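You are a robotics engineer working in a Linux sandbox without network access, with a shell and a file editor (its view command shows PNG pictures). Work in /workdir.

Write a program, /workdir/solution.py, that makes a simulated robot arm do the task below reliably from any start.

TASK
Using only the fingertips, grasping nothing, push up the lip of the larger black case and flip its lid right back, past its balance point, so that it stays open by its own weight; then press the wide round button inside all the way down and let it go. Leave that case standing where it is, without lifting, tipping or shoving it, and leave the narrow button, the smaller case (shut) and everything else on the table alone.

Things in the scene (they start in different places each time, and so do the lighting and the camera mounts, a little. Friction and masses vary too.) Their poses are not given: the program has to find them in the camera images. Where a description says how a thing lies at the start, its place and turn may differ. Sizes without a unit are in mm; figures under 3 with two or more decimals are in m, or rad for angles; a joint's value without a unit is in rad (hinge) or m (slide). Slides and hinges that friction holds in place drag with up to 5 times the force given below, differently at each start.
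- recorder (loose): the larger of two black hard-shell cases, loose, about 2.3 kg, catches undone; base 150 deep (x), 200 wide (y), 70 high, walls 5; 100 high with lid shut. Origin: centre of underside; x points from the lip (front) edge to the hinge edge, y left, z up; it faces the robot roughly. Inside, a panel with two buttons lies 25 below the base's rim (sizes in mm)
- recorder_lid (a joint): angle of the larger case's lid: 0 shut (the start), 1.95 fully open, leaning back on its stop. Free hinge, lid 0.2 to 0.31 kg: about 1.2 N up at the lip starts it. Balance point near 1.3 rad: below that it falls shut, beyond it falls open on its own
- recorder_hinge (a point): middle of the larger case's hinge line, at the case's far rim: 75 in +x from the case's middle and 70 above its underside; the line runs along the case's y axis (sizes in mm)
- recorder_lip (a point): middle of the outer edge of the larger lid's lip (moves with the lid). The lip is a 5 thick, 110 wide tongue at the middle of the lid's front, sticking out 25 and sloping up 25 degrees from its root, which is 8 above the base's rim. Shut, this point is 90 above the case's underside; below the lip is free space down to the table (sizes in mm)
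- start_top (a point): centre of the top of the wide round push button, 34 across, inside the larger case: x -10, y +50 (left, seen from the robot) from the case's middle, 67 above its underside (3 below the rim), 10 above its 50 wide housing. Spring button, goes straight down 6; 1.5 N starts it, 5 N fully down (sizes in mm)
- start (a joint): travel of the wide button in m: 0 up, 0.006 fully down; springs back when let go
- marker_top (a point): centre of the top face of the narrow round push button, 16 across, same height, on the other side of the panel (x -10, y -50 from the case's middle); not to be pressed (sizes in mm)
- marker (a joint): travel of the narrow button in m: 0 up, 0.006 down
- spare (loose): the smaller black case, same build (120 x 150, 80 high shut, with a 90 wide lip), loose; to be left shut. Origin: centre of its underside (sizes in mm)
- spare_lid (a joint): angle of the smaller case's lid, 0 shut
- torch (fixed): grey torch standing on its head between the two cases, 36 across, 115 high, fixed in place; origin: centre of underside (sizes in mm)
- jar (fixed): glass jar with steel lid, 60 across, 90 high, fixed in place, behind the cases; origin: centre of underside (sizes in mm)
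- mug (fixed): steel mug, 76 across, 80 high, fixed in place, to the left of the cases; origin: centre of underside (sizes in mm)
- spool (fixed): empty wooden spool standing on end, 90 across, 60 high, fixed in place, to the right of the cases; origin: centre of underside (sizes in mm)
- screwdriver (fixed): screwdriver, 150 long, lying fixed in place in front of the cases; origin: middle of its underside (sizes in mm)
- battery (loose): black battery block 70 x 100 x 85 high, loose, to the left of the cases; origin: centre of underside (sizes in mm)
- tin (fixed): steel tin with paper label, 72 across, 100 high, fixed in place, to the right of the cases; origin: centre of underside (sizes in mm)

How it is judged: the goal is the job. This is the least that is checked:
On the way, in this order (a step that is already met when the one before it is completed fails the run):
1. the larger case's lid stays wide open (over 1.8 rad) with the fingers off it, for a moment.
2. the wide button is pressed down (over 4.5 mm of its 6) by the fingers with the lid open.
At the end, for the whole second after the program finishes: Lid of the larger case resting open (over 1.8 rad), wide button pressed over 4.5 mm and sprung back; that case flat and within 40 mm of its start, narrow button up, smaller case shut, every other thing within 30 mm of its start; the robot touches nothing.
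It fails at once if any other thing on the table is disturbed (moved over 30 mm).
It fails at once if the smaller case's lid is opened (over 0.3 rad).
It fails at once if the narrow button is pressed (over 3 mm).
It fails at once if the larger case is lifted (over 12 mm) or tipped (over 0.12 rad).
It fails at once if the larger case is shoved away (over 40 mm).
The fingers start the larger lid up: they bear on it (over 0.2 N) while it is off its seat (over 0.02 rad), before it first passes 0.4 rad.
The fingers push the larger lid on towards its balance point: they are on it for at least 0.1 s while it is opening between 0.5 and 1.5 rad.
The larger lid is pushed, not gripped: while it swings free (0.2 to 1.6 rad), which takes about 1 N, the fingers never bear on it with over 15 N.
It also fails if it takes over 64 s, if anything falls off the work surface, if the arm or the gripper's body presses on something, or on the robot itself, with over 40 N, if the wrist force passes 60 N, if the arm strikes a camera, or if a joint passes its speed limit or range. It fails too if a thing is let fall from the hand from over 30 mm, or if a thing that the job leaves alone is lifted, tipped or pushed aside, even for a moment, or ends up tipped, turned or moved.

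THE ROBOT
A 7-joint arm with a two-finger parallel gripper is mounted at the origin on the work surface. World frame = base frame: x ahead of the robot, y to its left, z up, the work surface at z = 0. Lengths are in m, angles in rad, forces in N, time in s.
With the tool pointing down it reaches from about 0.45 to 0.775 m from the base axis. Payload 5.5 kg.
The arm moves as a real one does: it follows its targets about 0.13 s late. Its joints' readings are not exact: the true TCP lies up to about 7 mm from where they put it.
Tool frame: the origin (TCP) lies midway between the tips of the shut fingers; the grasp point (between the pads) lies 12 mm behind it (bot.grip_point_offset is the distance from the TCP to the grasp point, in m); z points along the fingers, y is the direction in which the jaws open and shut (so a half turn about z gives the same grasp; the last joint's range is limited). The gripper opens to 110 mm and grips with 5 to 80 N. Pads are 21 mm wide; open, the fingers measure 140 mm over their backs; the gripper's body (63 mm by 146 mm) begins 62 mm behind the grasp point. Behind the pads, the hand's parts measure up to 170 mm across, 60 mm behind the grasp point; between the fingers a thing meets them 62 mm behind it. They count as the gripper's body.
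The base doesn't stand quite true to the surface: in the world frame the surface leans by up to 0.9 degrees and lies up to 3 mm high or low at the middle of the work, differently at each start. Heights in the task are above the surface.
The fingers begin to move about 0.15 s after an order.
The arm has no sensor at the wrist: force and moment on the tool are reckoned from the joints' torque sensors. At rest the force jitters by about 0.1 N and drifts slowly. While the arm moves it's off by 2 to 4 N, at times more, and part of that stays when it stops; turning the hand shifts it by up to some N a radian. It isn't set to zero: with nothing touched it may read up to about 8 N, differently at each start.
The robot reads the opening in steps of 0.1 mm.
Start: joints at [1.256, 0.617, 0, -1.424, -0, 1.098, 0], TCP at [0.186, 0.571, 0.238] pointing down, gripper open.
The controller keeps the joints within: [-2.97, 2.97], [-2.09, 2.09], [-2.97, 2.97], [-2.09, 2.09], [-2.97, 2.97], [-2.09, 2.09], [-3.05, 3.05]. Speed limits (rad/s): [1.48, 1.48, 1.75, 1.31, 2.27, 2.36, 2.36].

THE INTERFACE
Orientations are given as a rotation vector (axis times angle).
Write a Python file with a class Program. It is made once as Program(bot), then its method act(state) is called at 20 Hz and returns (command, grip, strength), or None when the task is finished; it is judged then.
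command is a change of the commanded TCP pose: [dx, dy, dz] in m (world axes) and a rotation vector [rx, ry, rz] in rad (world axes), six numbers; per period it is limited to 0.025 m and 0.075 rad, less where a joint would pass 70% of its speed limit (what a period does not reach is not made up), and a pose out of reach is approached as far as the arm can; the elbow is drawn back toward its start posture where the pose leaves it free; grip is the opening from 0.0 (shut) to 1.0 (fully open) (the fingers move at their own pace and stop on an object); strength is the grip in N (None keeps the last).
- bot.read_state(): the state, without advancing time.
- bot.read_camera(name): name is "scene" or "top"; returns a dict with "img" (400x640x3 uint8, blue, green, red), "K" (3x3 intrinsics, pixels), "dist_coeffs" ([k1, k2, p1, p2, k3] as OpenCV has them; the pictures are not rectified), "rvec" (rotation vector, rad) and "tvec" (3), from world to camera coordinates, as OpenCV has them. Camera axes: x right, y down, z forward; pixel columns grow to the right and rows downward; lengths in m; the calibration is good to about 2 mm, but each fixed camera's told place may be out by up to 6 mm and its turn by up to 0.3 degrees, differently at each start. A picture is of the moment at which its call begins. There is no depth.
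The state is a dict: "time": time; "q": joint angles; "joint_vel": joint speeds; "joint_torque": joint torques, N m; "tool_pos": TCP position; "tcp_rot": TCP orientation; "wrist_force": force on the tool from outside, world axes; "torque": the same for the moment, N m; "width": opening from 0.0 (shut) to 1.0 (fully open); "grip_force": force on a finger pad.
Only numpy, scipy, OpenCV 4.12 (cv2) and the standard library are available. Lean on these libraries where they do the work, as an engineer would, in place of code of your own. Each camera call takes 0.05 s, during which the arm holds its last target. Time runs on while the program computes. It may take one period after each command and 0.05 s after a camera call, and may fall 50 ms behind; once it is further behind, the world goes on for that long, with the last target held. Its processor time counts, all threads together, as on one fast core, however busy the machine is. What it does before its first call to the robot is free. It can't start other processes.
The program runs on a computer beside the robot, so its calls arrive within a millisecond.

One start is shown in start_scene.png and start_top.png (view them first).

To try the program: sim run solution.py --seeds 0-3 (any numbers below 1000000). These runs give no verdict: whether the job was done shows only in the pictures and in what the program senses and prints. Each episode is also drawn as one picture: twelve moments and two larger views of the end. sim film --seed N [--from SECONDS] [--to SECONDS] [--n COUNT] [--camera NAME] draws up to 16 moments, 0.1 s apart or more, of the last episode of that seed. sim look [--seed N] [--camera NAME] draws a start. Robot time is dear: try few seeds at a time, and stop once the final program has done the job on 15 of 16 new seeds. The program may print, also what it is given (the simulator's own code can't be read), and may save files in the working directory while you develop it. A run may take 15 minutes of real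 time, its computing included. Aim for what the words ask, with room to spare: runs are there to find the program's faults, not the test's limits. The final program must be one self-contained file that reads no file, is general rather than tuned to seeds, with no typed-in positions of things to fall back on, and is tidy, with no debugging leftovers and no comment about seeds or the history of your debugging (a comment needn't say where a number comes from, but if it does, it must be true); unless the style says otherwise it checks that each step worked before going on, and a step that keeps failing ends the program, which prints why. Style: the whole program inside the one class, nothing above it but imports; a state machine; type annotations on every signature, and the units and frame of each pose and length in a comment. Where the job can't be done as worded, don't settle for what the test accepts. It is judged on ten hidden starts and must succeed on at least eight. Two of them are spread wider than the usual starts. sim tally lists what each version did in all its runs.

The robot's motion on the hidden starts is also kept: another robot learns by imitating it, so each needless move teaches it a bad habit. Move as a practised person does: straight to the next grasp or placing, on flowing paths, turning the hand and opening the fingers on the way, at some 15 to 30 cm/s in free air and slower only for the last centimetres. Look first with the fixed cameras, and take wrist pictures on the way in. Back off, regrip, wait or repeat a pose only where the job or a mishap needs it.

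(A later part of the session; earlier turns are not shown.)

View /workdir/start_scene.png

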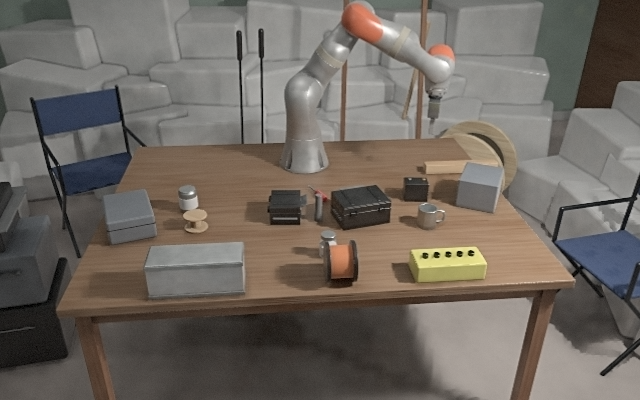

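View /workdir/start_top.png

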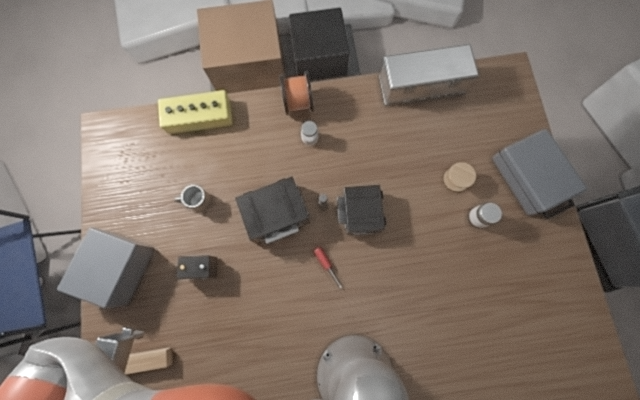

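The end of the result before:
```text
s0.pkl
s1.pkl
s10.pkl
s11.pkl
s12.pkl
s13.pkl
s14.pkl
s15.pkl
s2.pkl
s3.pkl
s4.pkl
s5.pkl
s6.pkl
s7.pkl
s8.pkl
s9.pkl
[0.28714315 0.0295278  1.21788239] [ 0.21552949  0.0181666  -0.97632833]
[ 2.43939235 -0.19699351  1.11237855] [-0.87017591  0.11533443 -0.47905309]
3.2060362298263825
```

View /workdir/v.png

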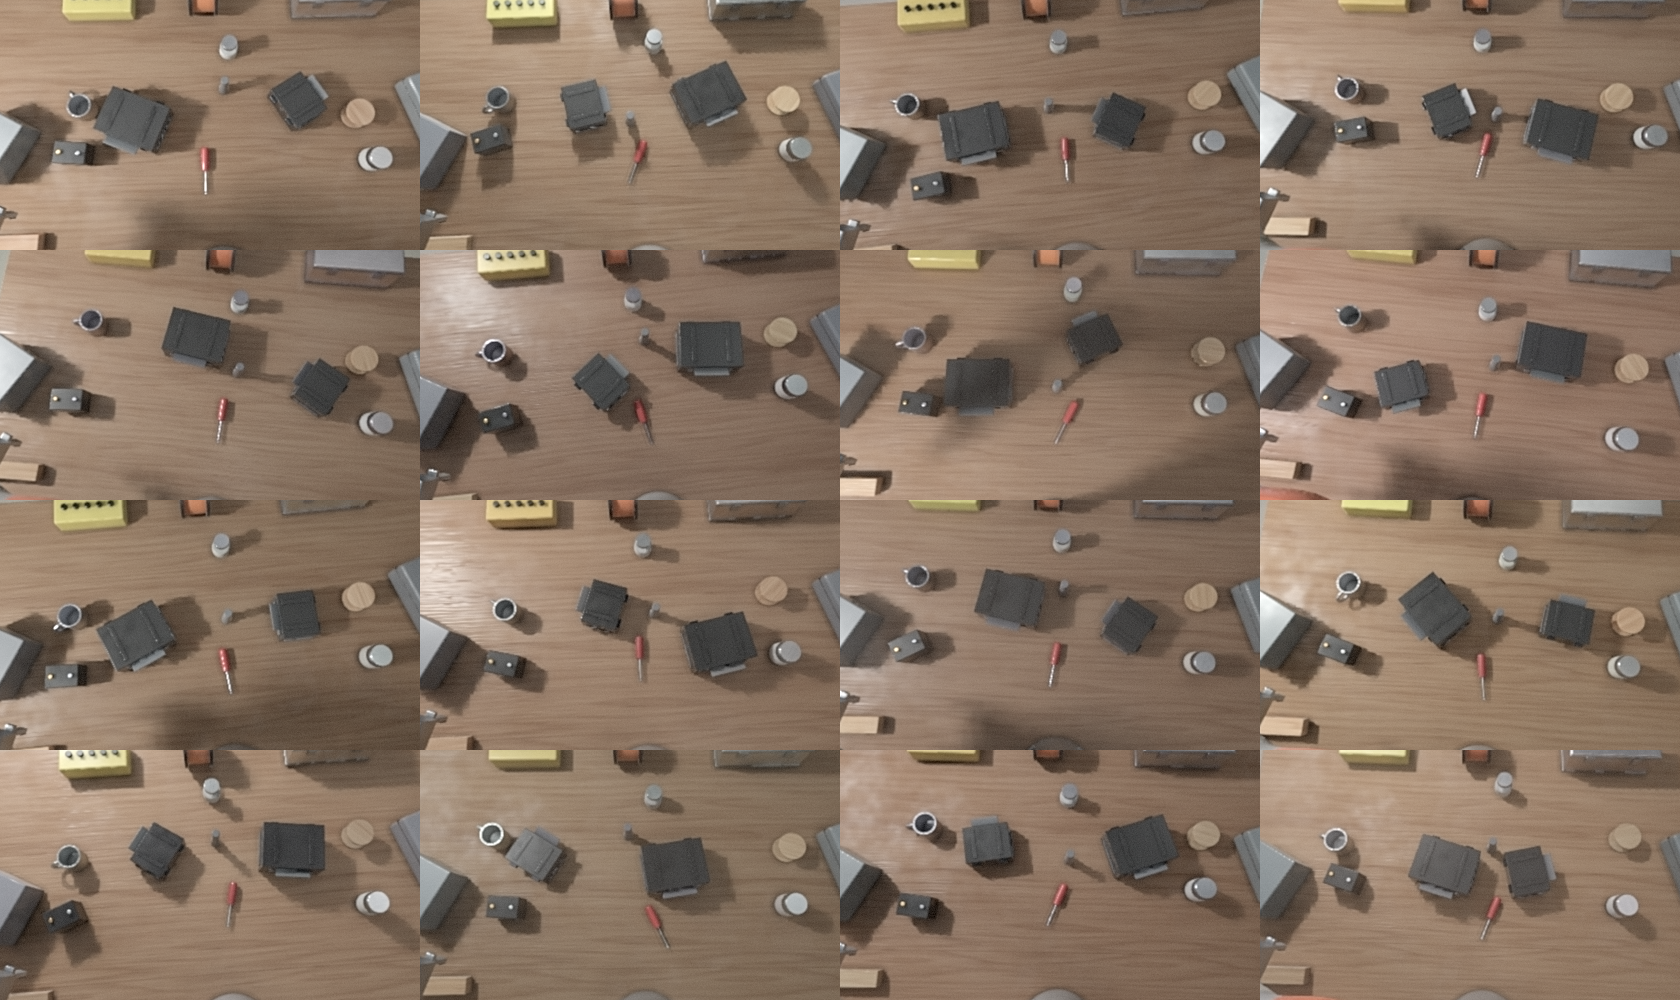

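```bash
cd /workdir; python3 - <<'E'
import pickle,cv2,numpy as np
ims=[];i2=[]
for s in range(16):
    d=pickle.load(open(f'data/s{s}.pkl','rb'))
    for n,L,sl in(('top',ims,np.s_[90:340,110:530]),('scene',i2,np.s_[150:275,210:420])):
        im=cv2.GaussianBlur(d[n]['img'].astype(np.float32),(0,0),.8)
        w=(im[...,2]-im[...,0])/(im[...,2]+im[...,0]+10)
        L.append(cv2.resize(np.clip(w[sl]*800+40,0,255).astype(np.uint8),(420,250)))
cv2.imwrite('v.png',np.vstack([np.hstack(ims[i:i+4]) for i in range(0,16,4)]+[np.hstack(i2[i:i+4]) for i in (0,12)]))
E
```

View /workdir/v.png

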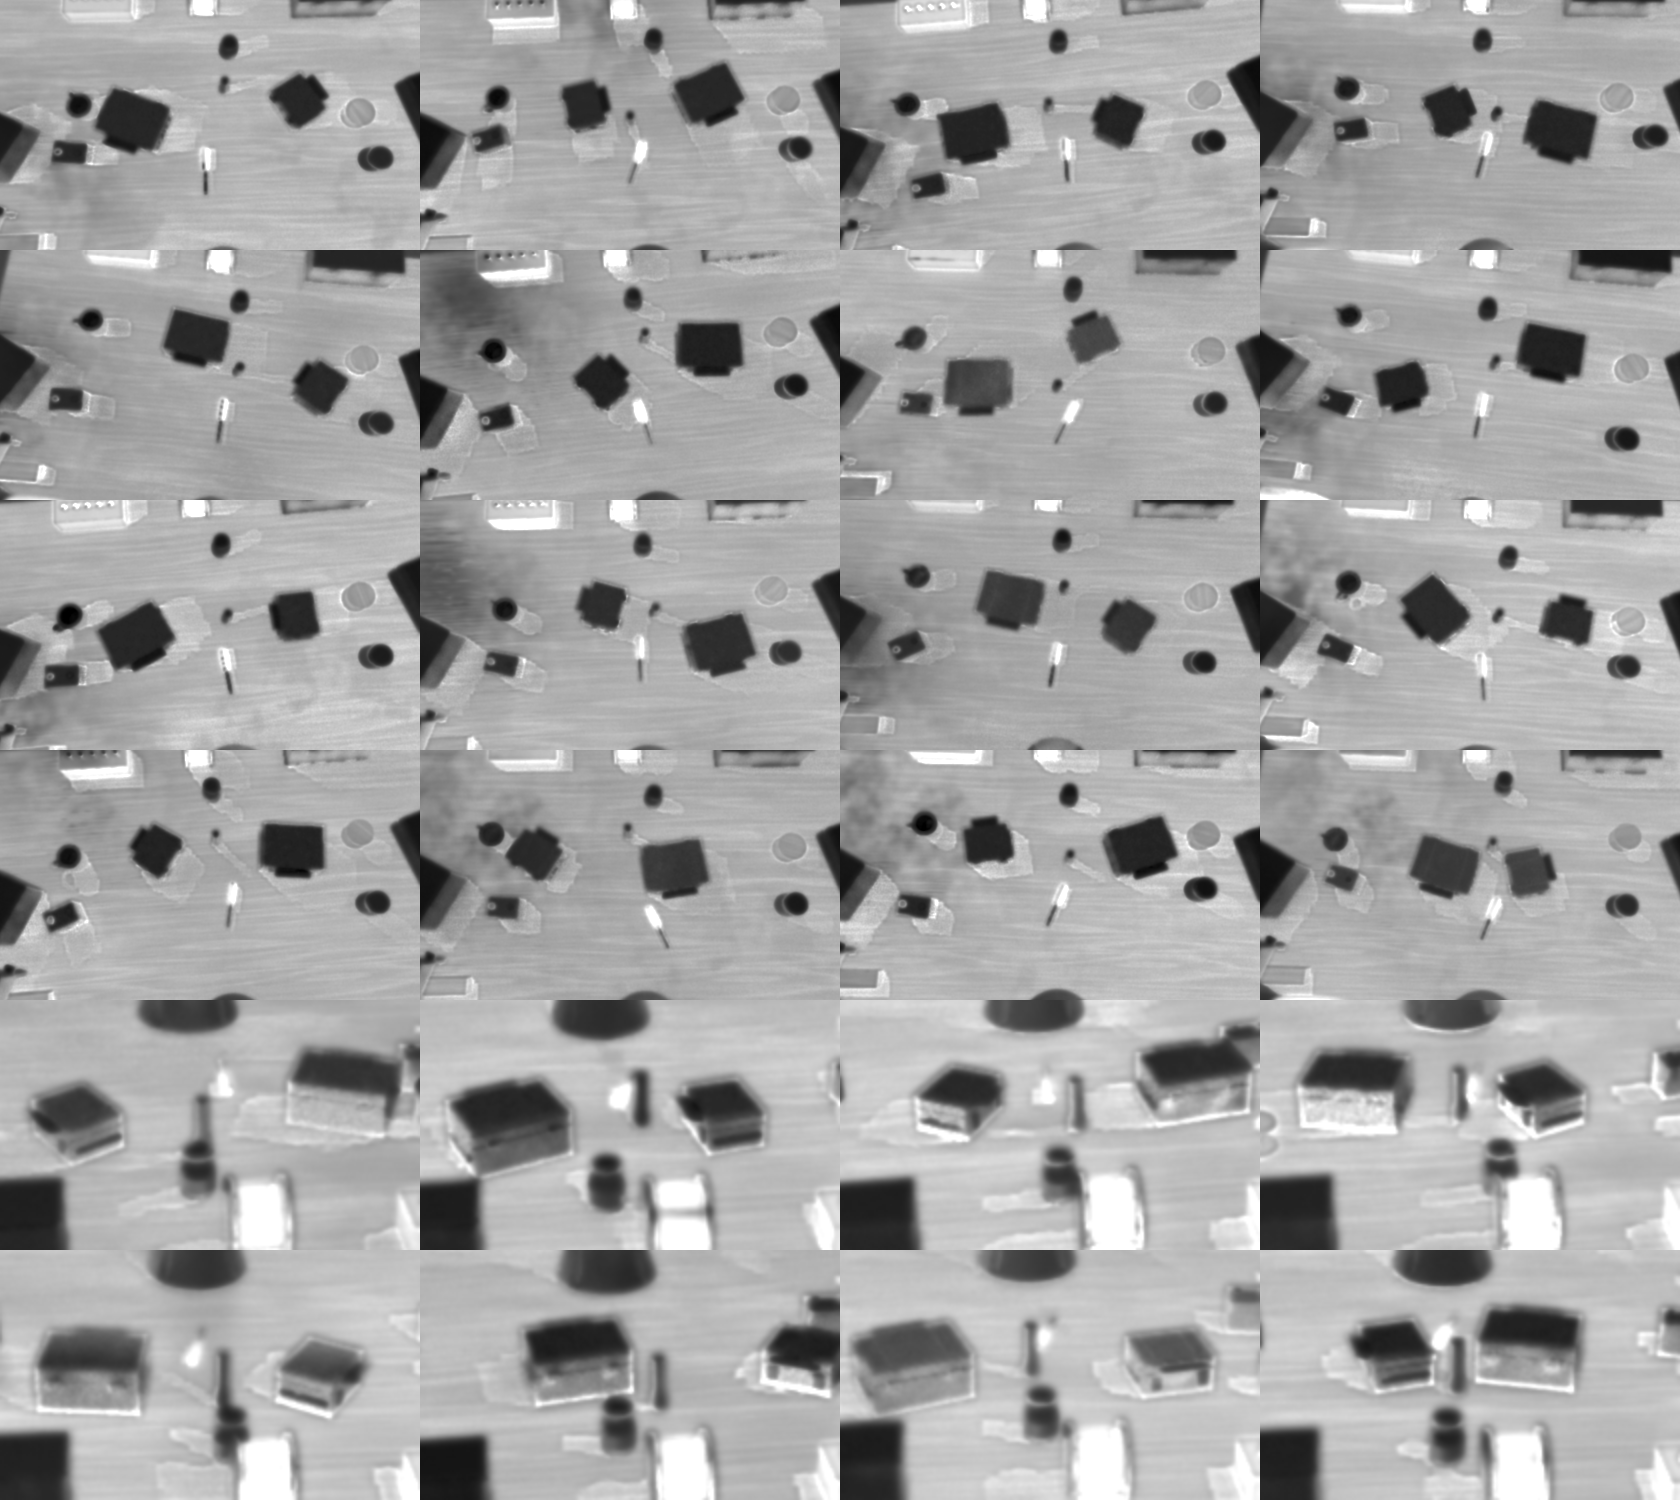

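```bash
cd /workdir; cat > per.py <<'E'
import pickle,cv2,numpy as np,time
from scipy import ndimage, optimize
def project(c,p):
    return cv2.projectPoints(np.asarray(p,float).reshape(-1,3),np.array(c['rvec']),np.array(c['tvec']),np.array(c['K']),np.array(c['dist_coeffs']))[0].reshape(-1,2)
def c2w(pose,p):
    c,s=np.cos(pose[2]),np.sin(pose[2])
    return np.asarray(p)@np.array([[c,s,0],[-s,c,0],[0,0,1]])+[pose[0],pose[1],0]
def coarse(c):
    st=.005
    xs,ys=np.arange(.25,.98,st),np.arange(-.62,.62,st)
    X,Y=np.meshgrid(xs,ys,indexing='ij')
    uv=project(c,np.dstack([X,Y,np.full_like(X,.1)])).reshape(*X.shape,2).astype(np.float32)
    im=cv2.remap(c['img'].astype(np.float32),uv,None,cv2.INTER_LINEAR)
    w=(im[...,2]-im[...,0])/(im[...,2]+im[...,0]+10)
    w=np.clip(w,None,np.median(w))
    g=np.arange(-29,30)*st;U,V=np.meshgrid(g,g,indexing='ij')
    res=[]
    for yaw in np.arange(-1.3,1.31,.1):
        x=U*np.cos(yaw)+V*np.sin(yaw);y=-U*np.sin(yaw)+V*np.cos(yaw)
        d=np.minimum(np.maximum(abs(x)-.075,abs(y)-.1),np.maximum(abs(x+.075)-.023,abs(y)-.055))
        ins=(d<0)&(d>-.03);out=(d>0)&(d<.02)
        k=(out/out.sum()-ins/ins.sum()).astype(np.float32)
        s=cv2.filter2D(w,-1,k)
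        i=np.unravel_index(s.argmax(),s.shape)
        res.append((s[i]/np.median(w),xs[i[0]],ys[i[1]],yaw))
    return max(res),res
def outline(c,pose):
    R=cv2.Rodrigues(np.array(c['rvec']))[0];eye=-R.T@c['tvec']-[pose[0],pose[1],0]
    eye=c2w([0,0,-pose[2]],eye)
    P=[];N=[]
    def seg(a,b,n,k):
        P.append(np.linspace(a,b,k));N.append(np.tile(n,(k,1)))
    seg([.075,-.09,.1],[.075,.09,.1],[1,0,0],30)
    seg([-.098,-.048,.09],[-.098,.048,.09],[-1,0,0],20)
    for s in(-1,1):
        z=0 if s*eye[1]>.1 else .1
        seg([-.065,s*.1,z],[.065,s*.1,z],[0,s,0],20)
        z=0 if eye[0]<-.075 else .1
        seg([-.075,s*.075,z],[-.075,s*.09,z],[-1,0,0],4)
    return np.vstack(P),np.vstack(N)
def fine(c,pose):
    im=cv2.GaussianBlur(c['img'].astype(np.float32),(0,0),.7)
    f=im[...,2]-.6*im[...,0]
    P,N=outline(c,pose)
    def cost(p,h):
        uv=project(c,c2w(p,np.vstack([P+h*N,P-h*N])))
        v=ndimage.map_coordinates(f,uv.T[::-1],order=1).reshape(2,-1)
        return -np.mean(np.log((v[0]+8)/(v[1]+8))*0+ (v[0]-v[1]))
    for h in(.006,.003):
        r=optimize.minimize(cost,pose,args=(h,),method='Nelder-Mead',options=dict(initial_simplex=pose+np.vstack([np.zeros(3),np.diag([.004,.004,.04])]),xatol=3e-4,fatol=.05))
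        pose=r.x
    return pose,-r.fun
def draw(c,pose,k=6,W=64):
    ctr=project(c,c2w(pose,[[-.01,0,.07]]))[0].astype(int)
    im=c['img'][ctr[1]-W+16:ctr[1]+W-16,ctr[0]-W+16:ctr[0]+W-16]
    k=4
    im=cv2.resize((255*(im/255.)**.6).astype(np.uint8),None,fx=k,fy=k,interpolation=cv2.INTER_CUBIC)
    pts=[[x,y,z] for x in(-.075,.075) for y in(-.1,.1) for z in(0,.1)]+[[-.098,y,.09] for y in(-.055,.055)]
    for P,col in((pts,(0,0,255)),(outline(c,pose)[0][::3],(0,255,0))):
      for u in (project(c,c2w(pose,P))-(ctr-W+16)+.5)*k-.5:
        cv2.circle(im,tuple(np.round(u).astype(int)),1,col,-1)
    return im
if __name__=='__main__':
    ims=[];i2=[];out={}
    for s in range(16):
        d=pickle.load(open(f'data/s{s}.pkl','rb'));t=time.process_time()
        b,res=coarse(d['top']);t1=time.process_time();p,q=fine(d['top'],np.array(b[1:]));t2=time.process_time()
        p2,_=fine(d['top2'],np.array(b[1:])+[.004,-.004,.04])
        alt=max([r[0] for r in res if np.hypot(r[1]-b[1],r[2]-b[2])>.08]+[0])
        lip=c2w(p,[-.085,0,0]);out[s]=p
        print(s,np.round(b,3),round(alt,2),p.round(4),(p2-p).round(4),round(q,1),'lip r %.3f rel %.2f'%(np.hypot(*lip[:2]),p[2]-np.arctan2(lip[1],lip[0])),'t %.3f %.3f'%(t1-t,t2-t1))
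        ims.append(draw(d['top'],p));i2.append(draw(d['scene'],p))
    pickle.dump(out,open('data/poses.pkl','wb'))
    cv2.imwrite('v.png',np.vstack([np.hstack(ims[i:i+4]) for i in range(0,16,4)]))
    cv2.imwrite('v2.png',np.vstack([np.hstack(i2[i:i+4]) for i in range(0,16,4)]))
E
python3 per.py
```

View /workdir/v.png

View /workdir/v2.png

```text
0 [ 0.727  0.525  0.28  -0.4  ] 0 [ 0.5312  0.2802 -0.3873] [-0.0001 -0.0001 -0.0012] 10.7 lip r 0.550 rel -0.99 t 0.106 0.027
1 [ 0.743  0.59  -0.21   0.4  ] 0 [ 0.5984 -0.2088  0.3669] [-0.      0.      0.0019] 17.0 lip r 0.572 rel 0.80 t 0.093 0.028
2 [0.738 0.505 0.285 0.1  ] 0 [0.5123 0.2881 0.1299] [-0.  0.  0.] 13.9 lip r 0.510 rel -0.44 t 0.099 0.025
3 [ 0.787  0.47  -0.23  -0.2  ] 0 [ 0.4734 -0.2357 -0.242 ] [-0.0001 -0.     -0.0009] 12.6 lip r 0.446 rel 0.26 t 0.096 0.027
4 [ 0.762  0.625  0.105 -0.2  ] 0 [ 0.6279  0.1049 -0.1586] [-0.0001  0.0001 -0.0013] 19.0 lip r 0.557 rel -0.37 t 0.100 0.024
5 [ 0.821  0.56  -0.22  -0.1  ] 0 [ 0.5655 -0.2281 -0.082 ] [-0.      0.0001 -0.0015] 11.2 lip r 0.529 rel 0.35 t 0.098 0.026
6 [0.574 0.47  0.26  0.   ] 0 [0.476  0.2621 0.0252] [-0.     -0.0002  0.0001] 11.0 lip r 0.470 rel -0.56 t 0.096 0.026
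7 [ 0.812  0.6   -0.2   -0.1  ] 0 [ 0.6044 -0.2032 -0.1207] [-0.     -0.      0.0003] 17.0 lip r 0.555 rel 0.23 t 0.100 0.025
8 [0.755 0.49  0.27  0.4  ] 0 [0.4944 0.2707 0.4358] [-0.     -0.     -0.0003] 13.0 lip r 0.479 rel -0.08 t 0.095 0.028
9 [ 0.71   0.44  -0.235  0.2  ] 0 [ 0.4483 -0.2401  0.1917] [-0.0005 -0.0001 -0.0064] 13.6 lip r 0.446 rel 0.80 t 0.099 0.030
10 [ 0.647  0.565  0.16  -0.2  ] 0.57 [ 0.5692  0.1626 -0.2015] [ 0.      0.     -0.0002] 12.8 lip r 0.518 rel -0.56 t 0.098 0.028
11 [ 0.723  0.535  0.17  -0.8  ] 0 [ 0.5409  0.1722 -0.8076] [ 0.0001 -0.     -0.0014] 16.6 lip r 0.536 rel -1.26 t 0.099 0.028
12 [ 0.795  0.565 -0.23  -0.1  ] 0 [ 0.5727 -0.2348 -0.1287] [-0.0001 -0.0004 -0.0002] 17.3 lip r 0.537 rel 0.30 t 0.097 0.025
13 [ 0.666  0.52  -0.095  0.2  ] 0 [ 0.5298 -0.0968  0.1368] [-0.0002 -0.0001  0.0016] 11.3 lip r 0.459 rel 0.38 t 0.089 0.024
14 [ 0.754  0.58  -0.255  0.3  ] 0 [ 0.5888 -0.2542  0.3138] [-0.0001 -0.0001  0.0023] 12.0 lip r 0.580 rel 0.82 t 0.079 0.020
15 [ 0.652  0.51   0.14  -0.3  ] 0 [ 0.5169  0.1394 -0.2594] [ 0.     -0.      0.0007] 13.3 lip r 0.464 rel -0.61 t 0.079 0.028
```

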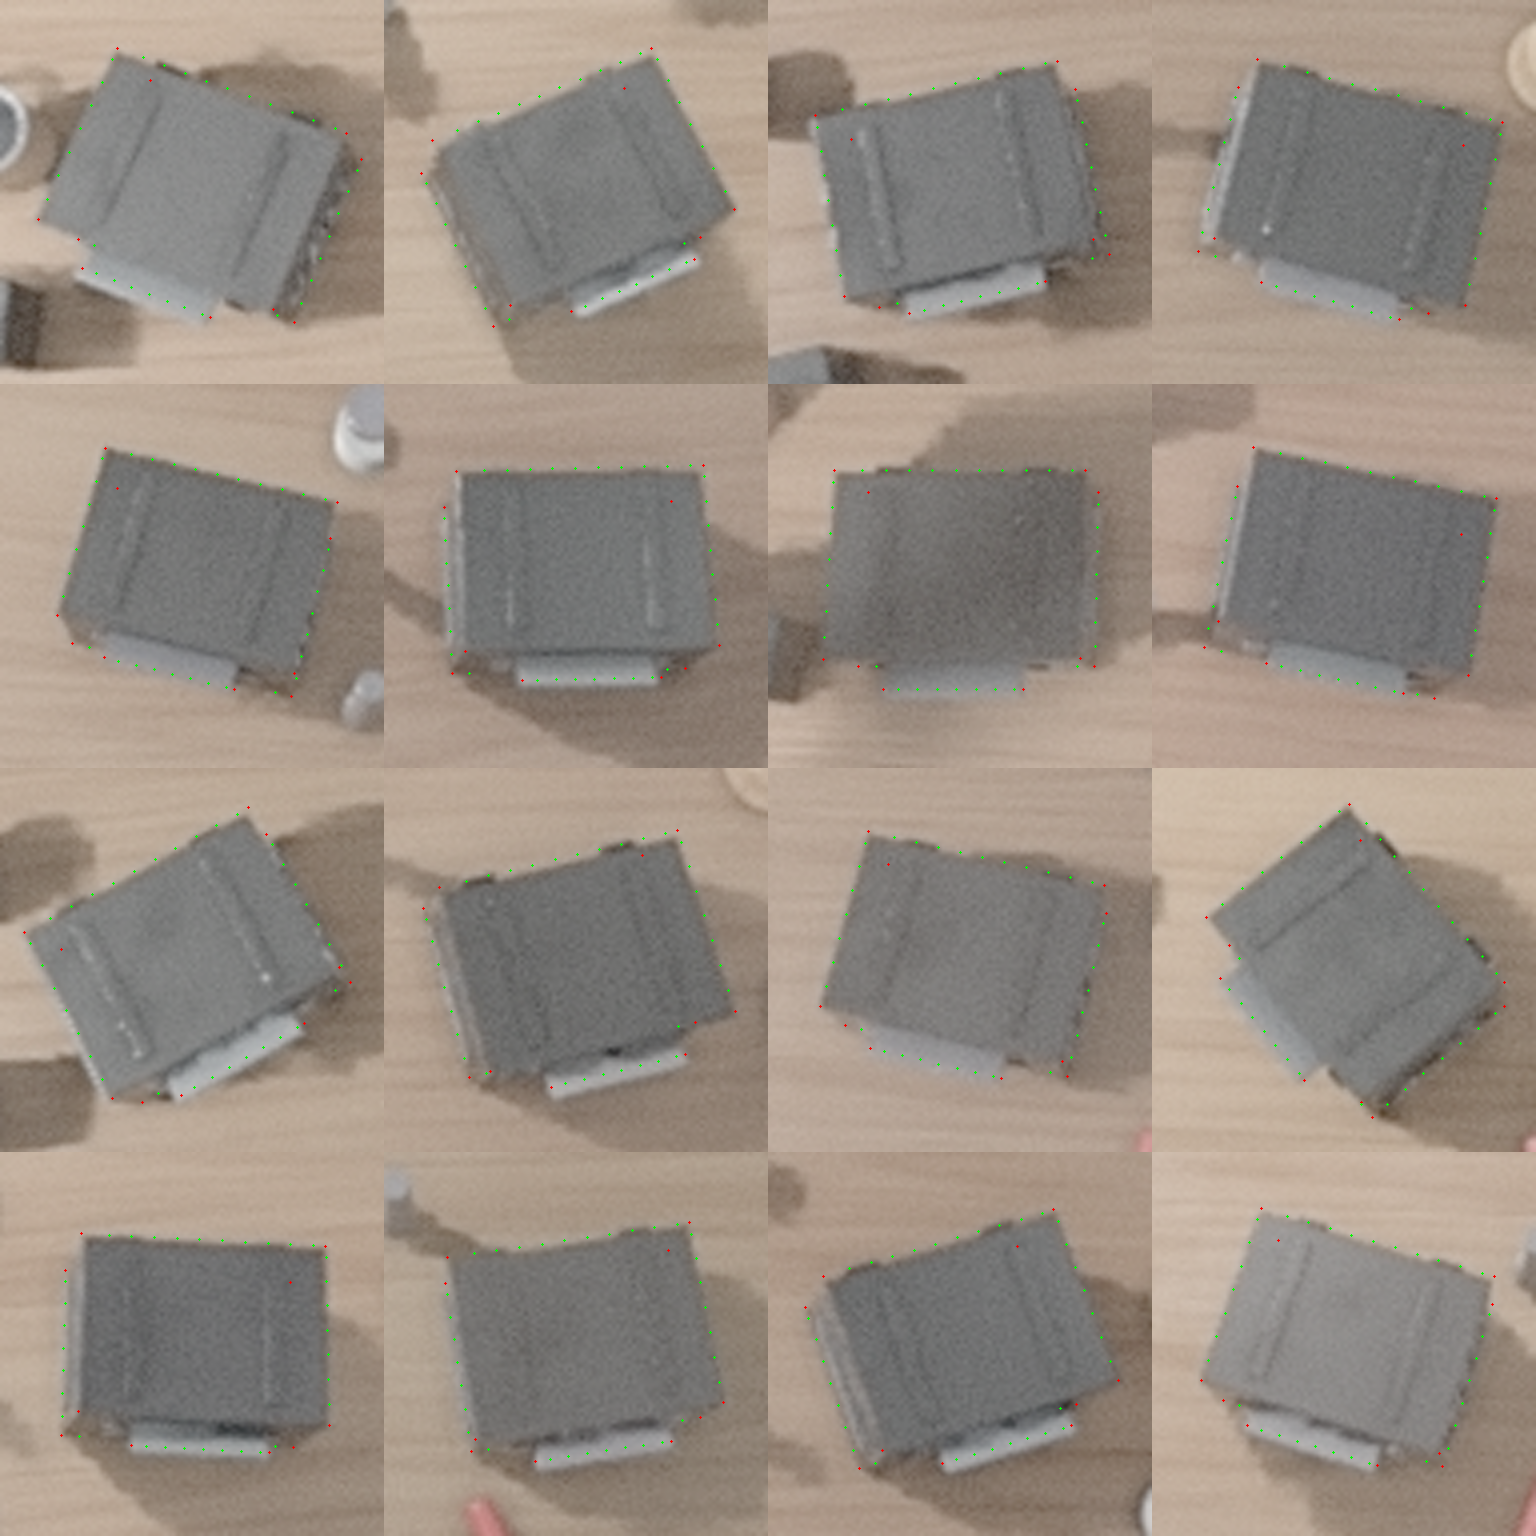

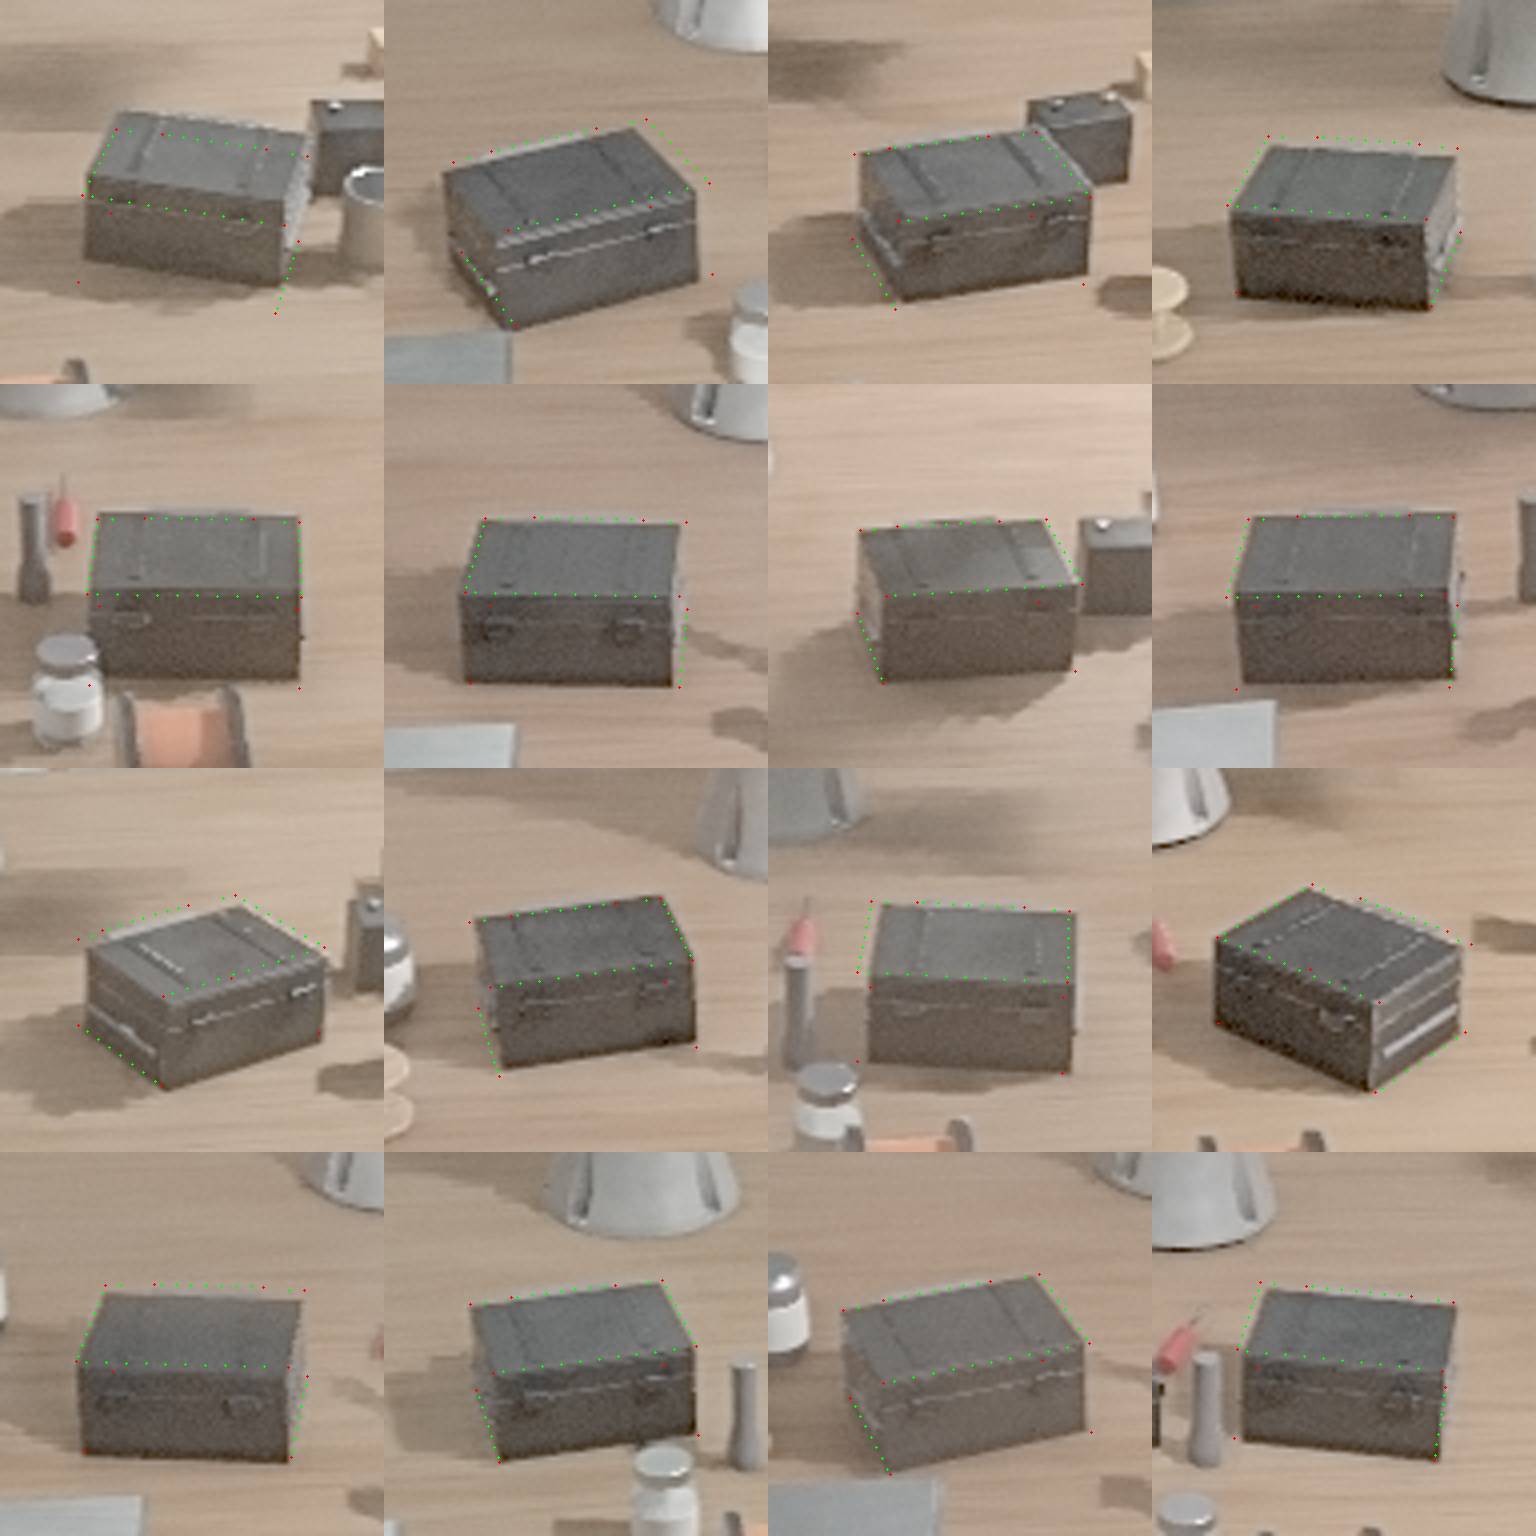

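```bash
cd /workdir; cat > kin.py <<'E'
import numpy as np
from scipy.spatial.transform import Rotation as Rot
AX=np.array([[0,0,1],[0,1,0],[0,0,1],[0,-1,0],[0,0,1],[0,1,0],[0,0,1.]])
def fk(q,L=.284,jac=False):
    off=[0,.36,0,.42,0,.4,0];R=np.eye(3);p=np.zeros(3);A=[];P=[]
    for i in range(7):
        p=p+R[:,2]*off[i];A.append(R@AX[i]);P.append(p);R=R@Rot.from_rotvec(AX[i]*q[i]).as_matrix()
    p=p+R[:,2]*L
    if jac: return p,R,np.vstack([np.cross(A,p-np.array(P)).T,np.array(A).T])
    return p,R
Q0=np.array([1.256,0.6173,0,-1.4244,0,1.0983,0])
if __name__=='__main__':
    p,R=fk(Q0);print(p,Rot.from_matrix(R).as_rotvec())
E
python3 kin.py
cat > probe.py <<'E'
import numpy as np,pickle
from scipy.spatial.transform import Rotation as Rot
E
sed -n 3,10p kin.py >> probe.py; cat >> probe.py <<'E'
class Program:
    def __init__(s,bot):
        s.bot=bot;s.g=s.run();s.log=[];s.ims=[]
    def run(s):
        q=np.array([1.256,0.6173,0,-1.4244,0,1.0983,0])
        for t,T in(([.6,.15,0,-1.9,0,-.4,0],2.5),([.6,.15,0,-1.9,0,-.4,1.57],1.8)):
            t=np.array(t);n=int(T*20);p0,R0=fk(q)
            for i in range(1,n+1):
                u=i/n;u=u*u*(3-2*u);p,R=fk(q+(t-q)*u)
                s.ref=p
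                yield np.r_[p-p0,Rot.from_matrix(R@R0.T).as_rotvec()],0.,20.
                p0,R0=p,R
            q=t
            for i in range(8): yield np.zeros(6),0.,20.
            s.ims.append({n:s.bot.read_camera(n) for n in('top','scene')})
        pickle.dump((s.log,s.ims),open('/workdir/data/probe.pkl','wb'))
    def act(s,st):
        r=next(s.g,None);s.log.append((st,s.ref));return r
E
sim run probe.py --seeds 3
python3 - <<'E'
import pickle,cv2,numpy as np
from kin import *
np.set_printoptions(precision=3,suppress=True,linewidth=200)
log,ims=pickle.load(open('data/probe.pkl','rb'))
for st,ref in log[::3]: print('%.2f'%st['time'],st['q'],(st['tool_pos']-ref)*1e3,st['wrist_force'],(fk(st['q'])[0]-st['tool_pos'])*1e3,round(st['width'],2))
from per import project
o=[]
for d in ims:
    r=[]
    for n,w in(('top',70),('scene',35)):
        u=project(d[n],fk(log[-1][0]['q'],.22)[0])[0].astype(int)
        r.append(cv2.resize(d[n]['img'][u[1]-w:u[1]+w,u[0]-w:u[0]+w],(700,700),interpolation=cv2.INTER_CUBIC))
    o.append(np.hstack(r))
cv2.imwrite('v.png',np.vstack(o))
E
```

View /workdir/v.png

```text
[0.18578196 0.57054108 0.23701024] [-1.84501476e+00  2.54114674e+00  1.46923500e-03]
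seed 3: ran (6.6 s)
  peaks (forces smoothed over 0.04 s; joint_speed as a share of its limit): {'wrist_N': 0.97, 'joint_speed': 0.52}
seed 3 drawn, picture: /workdir/pics/film_17_3.png
1 run
0.00 [ 1.256  0.617 -0.    -1.424  0.     1.098  0.   ] [-0.544 -0.149  0.367] [0.95  1.023 2.094] [ 0.     0.001 -0.5  ] 1.0
0.15 [ 1.255  0.616 -0.    -1.425  0.     1.095 -0.   ] [-7.506 -1.961 -1.427] [-0.558  0.995  1.495] [ 0.001  0.002 -0.5  ] 1.0
0.30 [ 1.247  0.609 -0.003 -1.433  0.002  1.073 -0.002] [-16.887  -3.994  -4.285] [-0.783  0.947  0.409] [ 0.004  0.013 -0.5  ] 0.59
0.45 [ 1.23   0.594 -0.01  -1.448  0.007  1.024 -0.005] [-25.654  -4.959  -7.897] [-1.556  0.581 -0.299] [ 0.013  0.036 -0.499] 0.08
0.60 [ 1.205  0.572 -0.019 -1.471  0.013  0.951 -0.009] [-33.379  -4.363 -12.345] [-1.239 -0.419 -1.048] [ 0.027  0.069 -0.495] 0.0
0.75 [ 1.173  0.543 -0.031 -1.5    0.022  0.859 -0.015] [-39.738  -2.012 -17.553] [ 0.084  1.065 -1.64 ] [ 0.048  0.109 -0.486] 0.0
0.90 [ 1.134  0.509 -0.043 -1.534  0.033  0.751 -0.023] [-44.337   2.119 -23.185] [-0.241  0.266 -1.434] [ 0.077  0.152 -0.47 ] 0.0
1.05 [ 1.091  0.472 -0.055 -1.572  0.045  0.63  -0.033] [-46.735   7.728 -28.726] [ 0.371  0.064 -0.731] [ 0.112  0.196 -0.446] 0.0
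1.20 [ 1.043  0.432 -0.065 -1.613  0.06   0.501 -0.046] [-46.629  14.209 -33.6  ] [-1.956 -0.798 -0.741] [ 0.153  0.235 -0.414] 0.0
1.35 [ 0.99   0.391 -0.07  -1.655  0.077  0.368 -0.062] [-44.006  20.753 -37.21 ] [ 0.217 -1.125  0.986] [ 0.197  0.268 -0.373] 0.0
1.50 [ 0.928  0.349 -0.065 -1.698  0.096  0.235 -0.083] [-39.132  26.4   -39.092] [-0.53  -1.128  1.355] [ 0.242  0.292 -0.325] 0.0
1.65 [ 0.851  0.308 -0.038 -1.739  0.113  0.104 -0.105] [-32.604  30.232 -38.985] [-0.191  0.599 -0.42 ] [ 0.285  0.306 -0.274] 0.0
1.80 [ 0.756  0.269  0.012 -1.778  0.113 -0.02  -0.115] [-25.192  31.525 -36.774] [ 0.766 -2.059  0.376] [ 0.323  0.311 -0.22 ] 0.0
1.95 [ 0.666  0.234  0.058 -1.813  0.086 -0.132 -0.095] [-17.902  30.012 -32.505] [ 0.932 -2.837  1.211] [ 0.355  0.309 -0.169] 0.0
2.10 [ 0.609  0.204  0.074 -1.844  0.053 -0.229 -0.064] [-11.651  25.914 -26.392] [-0.897 -2.112 -0.112] [ 0.379  0.302 -0.123] 0.0
2.25 [ 0.578  0.179  0.07  -1.869  0.03  -0.307 -0.04 ] [ -6.759  19.354 -18.75 ] [-0.444 -0.775  1.138] [ 0.395  0.294 -0.085] 0.0
2.40 [ 0.562  0.162  0.06  -1.887  0.018 -0.363 -0.026] [-3.057 10.539 -9.735] [ 0.339 -3.575  0.686] [ 0.406  0.287 -0.057] 0.0
2.55 [ 0.556  0.153  0.052 -1.896  0.013 -0.391 -0.02 ] [-0.561  2.153 -1.625] [ 0.094 -2.023  1.62 ] [ 0.41   0.282 -0.043] 0.0
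2.70 [ 0.556  0.151  0.049 -1.898  0.012 -0.398 -0.018] [-0.068  0.24   0.263] [-1.489 -0.854  0.232] [ 0.411  0.282 -0.04 ] 0.0
2.85 [ 0.557  0.151  0.047 -1.898  0.011 -0.399 -0.017] [-0.005  0.021  0.479] [-0.926 -1.033  0.654] [ 0.411  0.281 -0.04 ] 0.0
3.10 [ 0.559  0.151  0.045 -1.898  0.011 -0.399 -0.015] [-0.004  0.004  0.497] [-0.805 -1.437  0.745] [ 0.411  0.281 -0.04 ] 0.0
3.25 [ 0.556  0.151  0.049 -1.898  0.012 -0.399  0.012] [-0.006  0.003  0.5  ] [-0.518 -2.3    0.652] [ 0.411  0.281 -0.04 ] 0.0
3.40 [ 0.546  0.151  0.06  -1.898  0.015 -0.399  0.086] [-0.007  0.011  0.497] [-1.353 -2.285  0.301] [ 0.411  0.281 -0.04 ] 0.0
3.55 [ 0.528  0.151  0.079 -1.898  0.019 -0.399  0.202] [-0.004  0.007  0.507] [-0.846 -0.91   1.265] [ 0.411  0.281 -0.04 ] 0.0
3.70 [ 0.506  0.151  0.103 -1.898  0.025 -0.399  0.349] [-0.004  0.009  0.49 ] [-1.75  -2.095 -0.762] [ 0.411  0.281 -0.04 ] 0.0
3.85 [ 0.48   0.152  0.133 -1.898  0.033 -0.399  0.518] [-0.002  0.006  0.492] [-1.515 -0.557 -0.244] [ 0.411  0.281 -0.04 ] 0.0
4.00 [ 0.453  0.152  0.162 -1.898  0.04  -0.399  0.699] [ 0.006 -0.007  0.488] [ 1.898 -0.915 -0.096] [ 0.411  0.281 -0.04 ] 0.0
4.15 [ 0.429  0.153  0.189 -1.898  0.047 -0.399  0.883] [ 0.004 -0.005  0.491] [-0.273 -2.385 -0.557] [ 0.411  0.281 -0.04 ] 0.0
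4.30 [ 0.406  0.154  0.215 -1.898  0.053 -0.399  1.057] [0.001 0.002 0.492] [-0.166 -1.512 -0.129] [ 0.411  0.281 -0.04 ] 0.0
4.45 [ 0.387  0.154  0.235 -1.898  0.058 -0.4    1.213] [ 0.008 -0.006  0.492] [-1.087 -1.78   0.702] [ 0.411  0.281 -0.04 ] 0.0
4.60 [ 0.375  0.155  0.249 -1.898  0.062 -0.4    1.34 ] [ 0.008 -0.008  0.494] [ 0.473 -2.087  0.437] [ 0.411  0.281 -0.04 ] 0.0
4.75 [ 0.37   0.155  0.255 -1.898  0.063 -0.4    1.429] [ 0.005 -0.012  0.495] [-0.307 -0.863 -1.368] [ 0.411  0.281 -0.04 ] 0.0
4.90 [ 0.374  0.155  0.25  -1.898  0.062 -0.4    1.469] [ 0.013 -0.016  0.498] [-1.178  0.095 -0.299] [ 0.411  0.281 -0.04 ] 0.0
5.05 [ 0.385  0.154  0.238 -1.898  0.059 -0.4    1.48 ] [ 0.008 -0.008  0.504] [-0.919 -0.268 -1.079] [ 0.411  0.281 -0.04 ] 0.0
```

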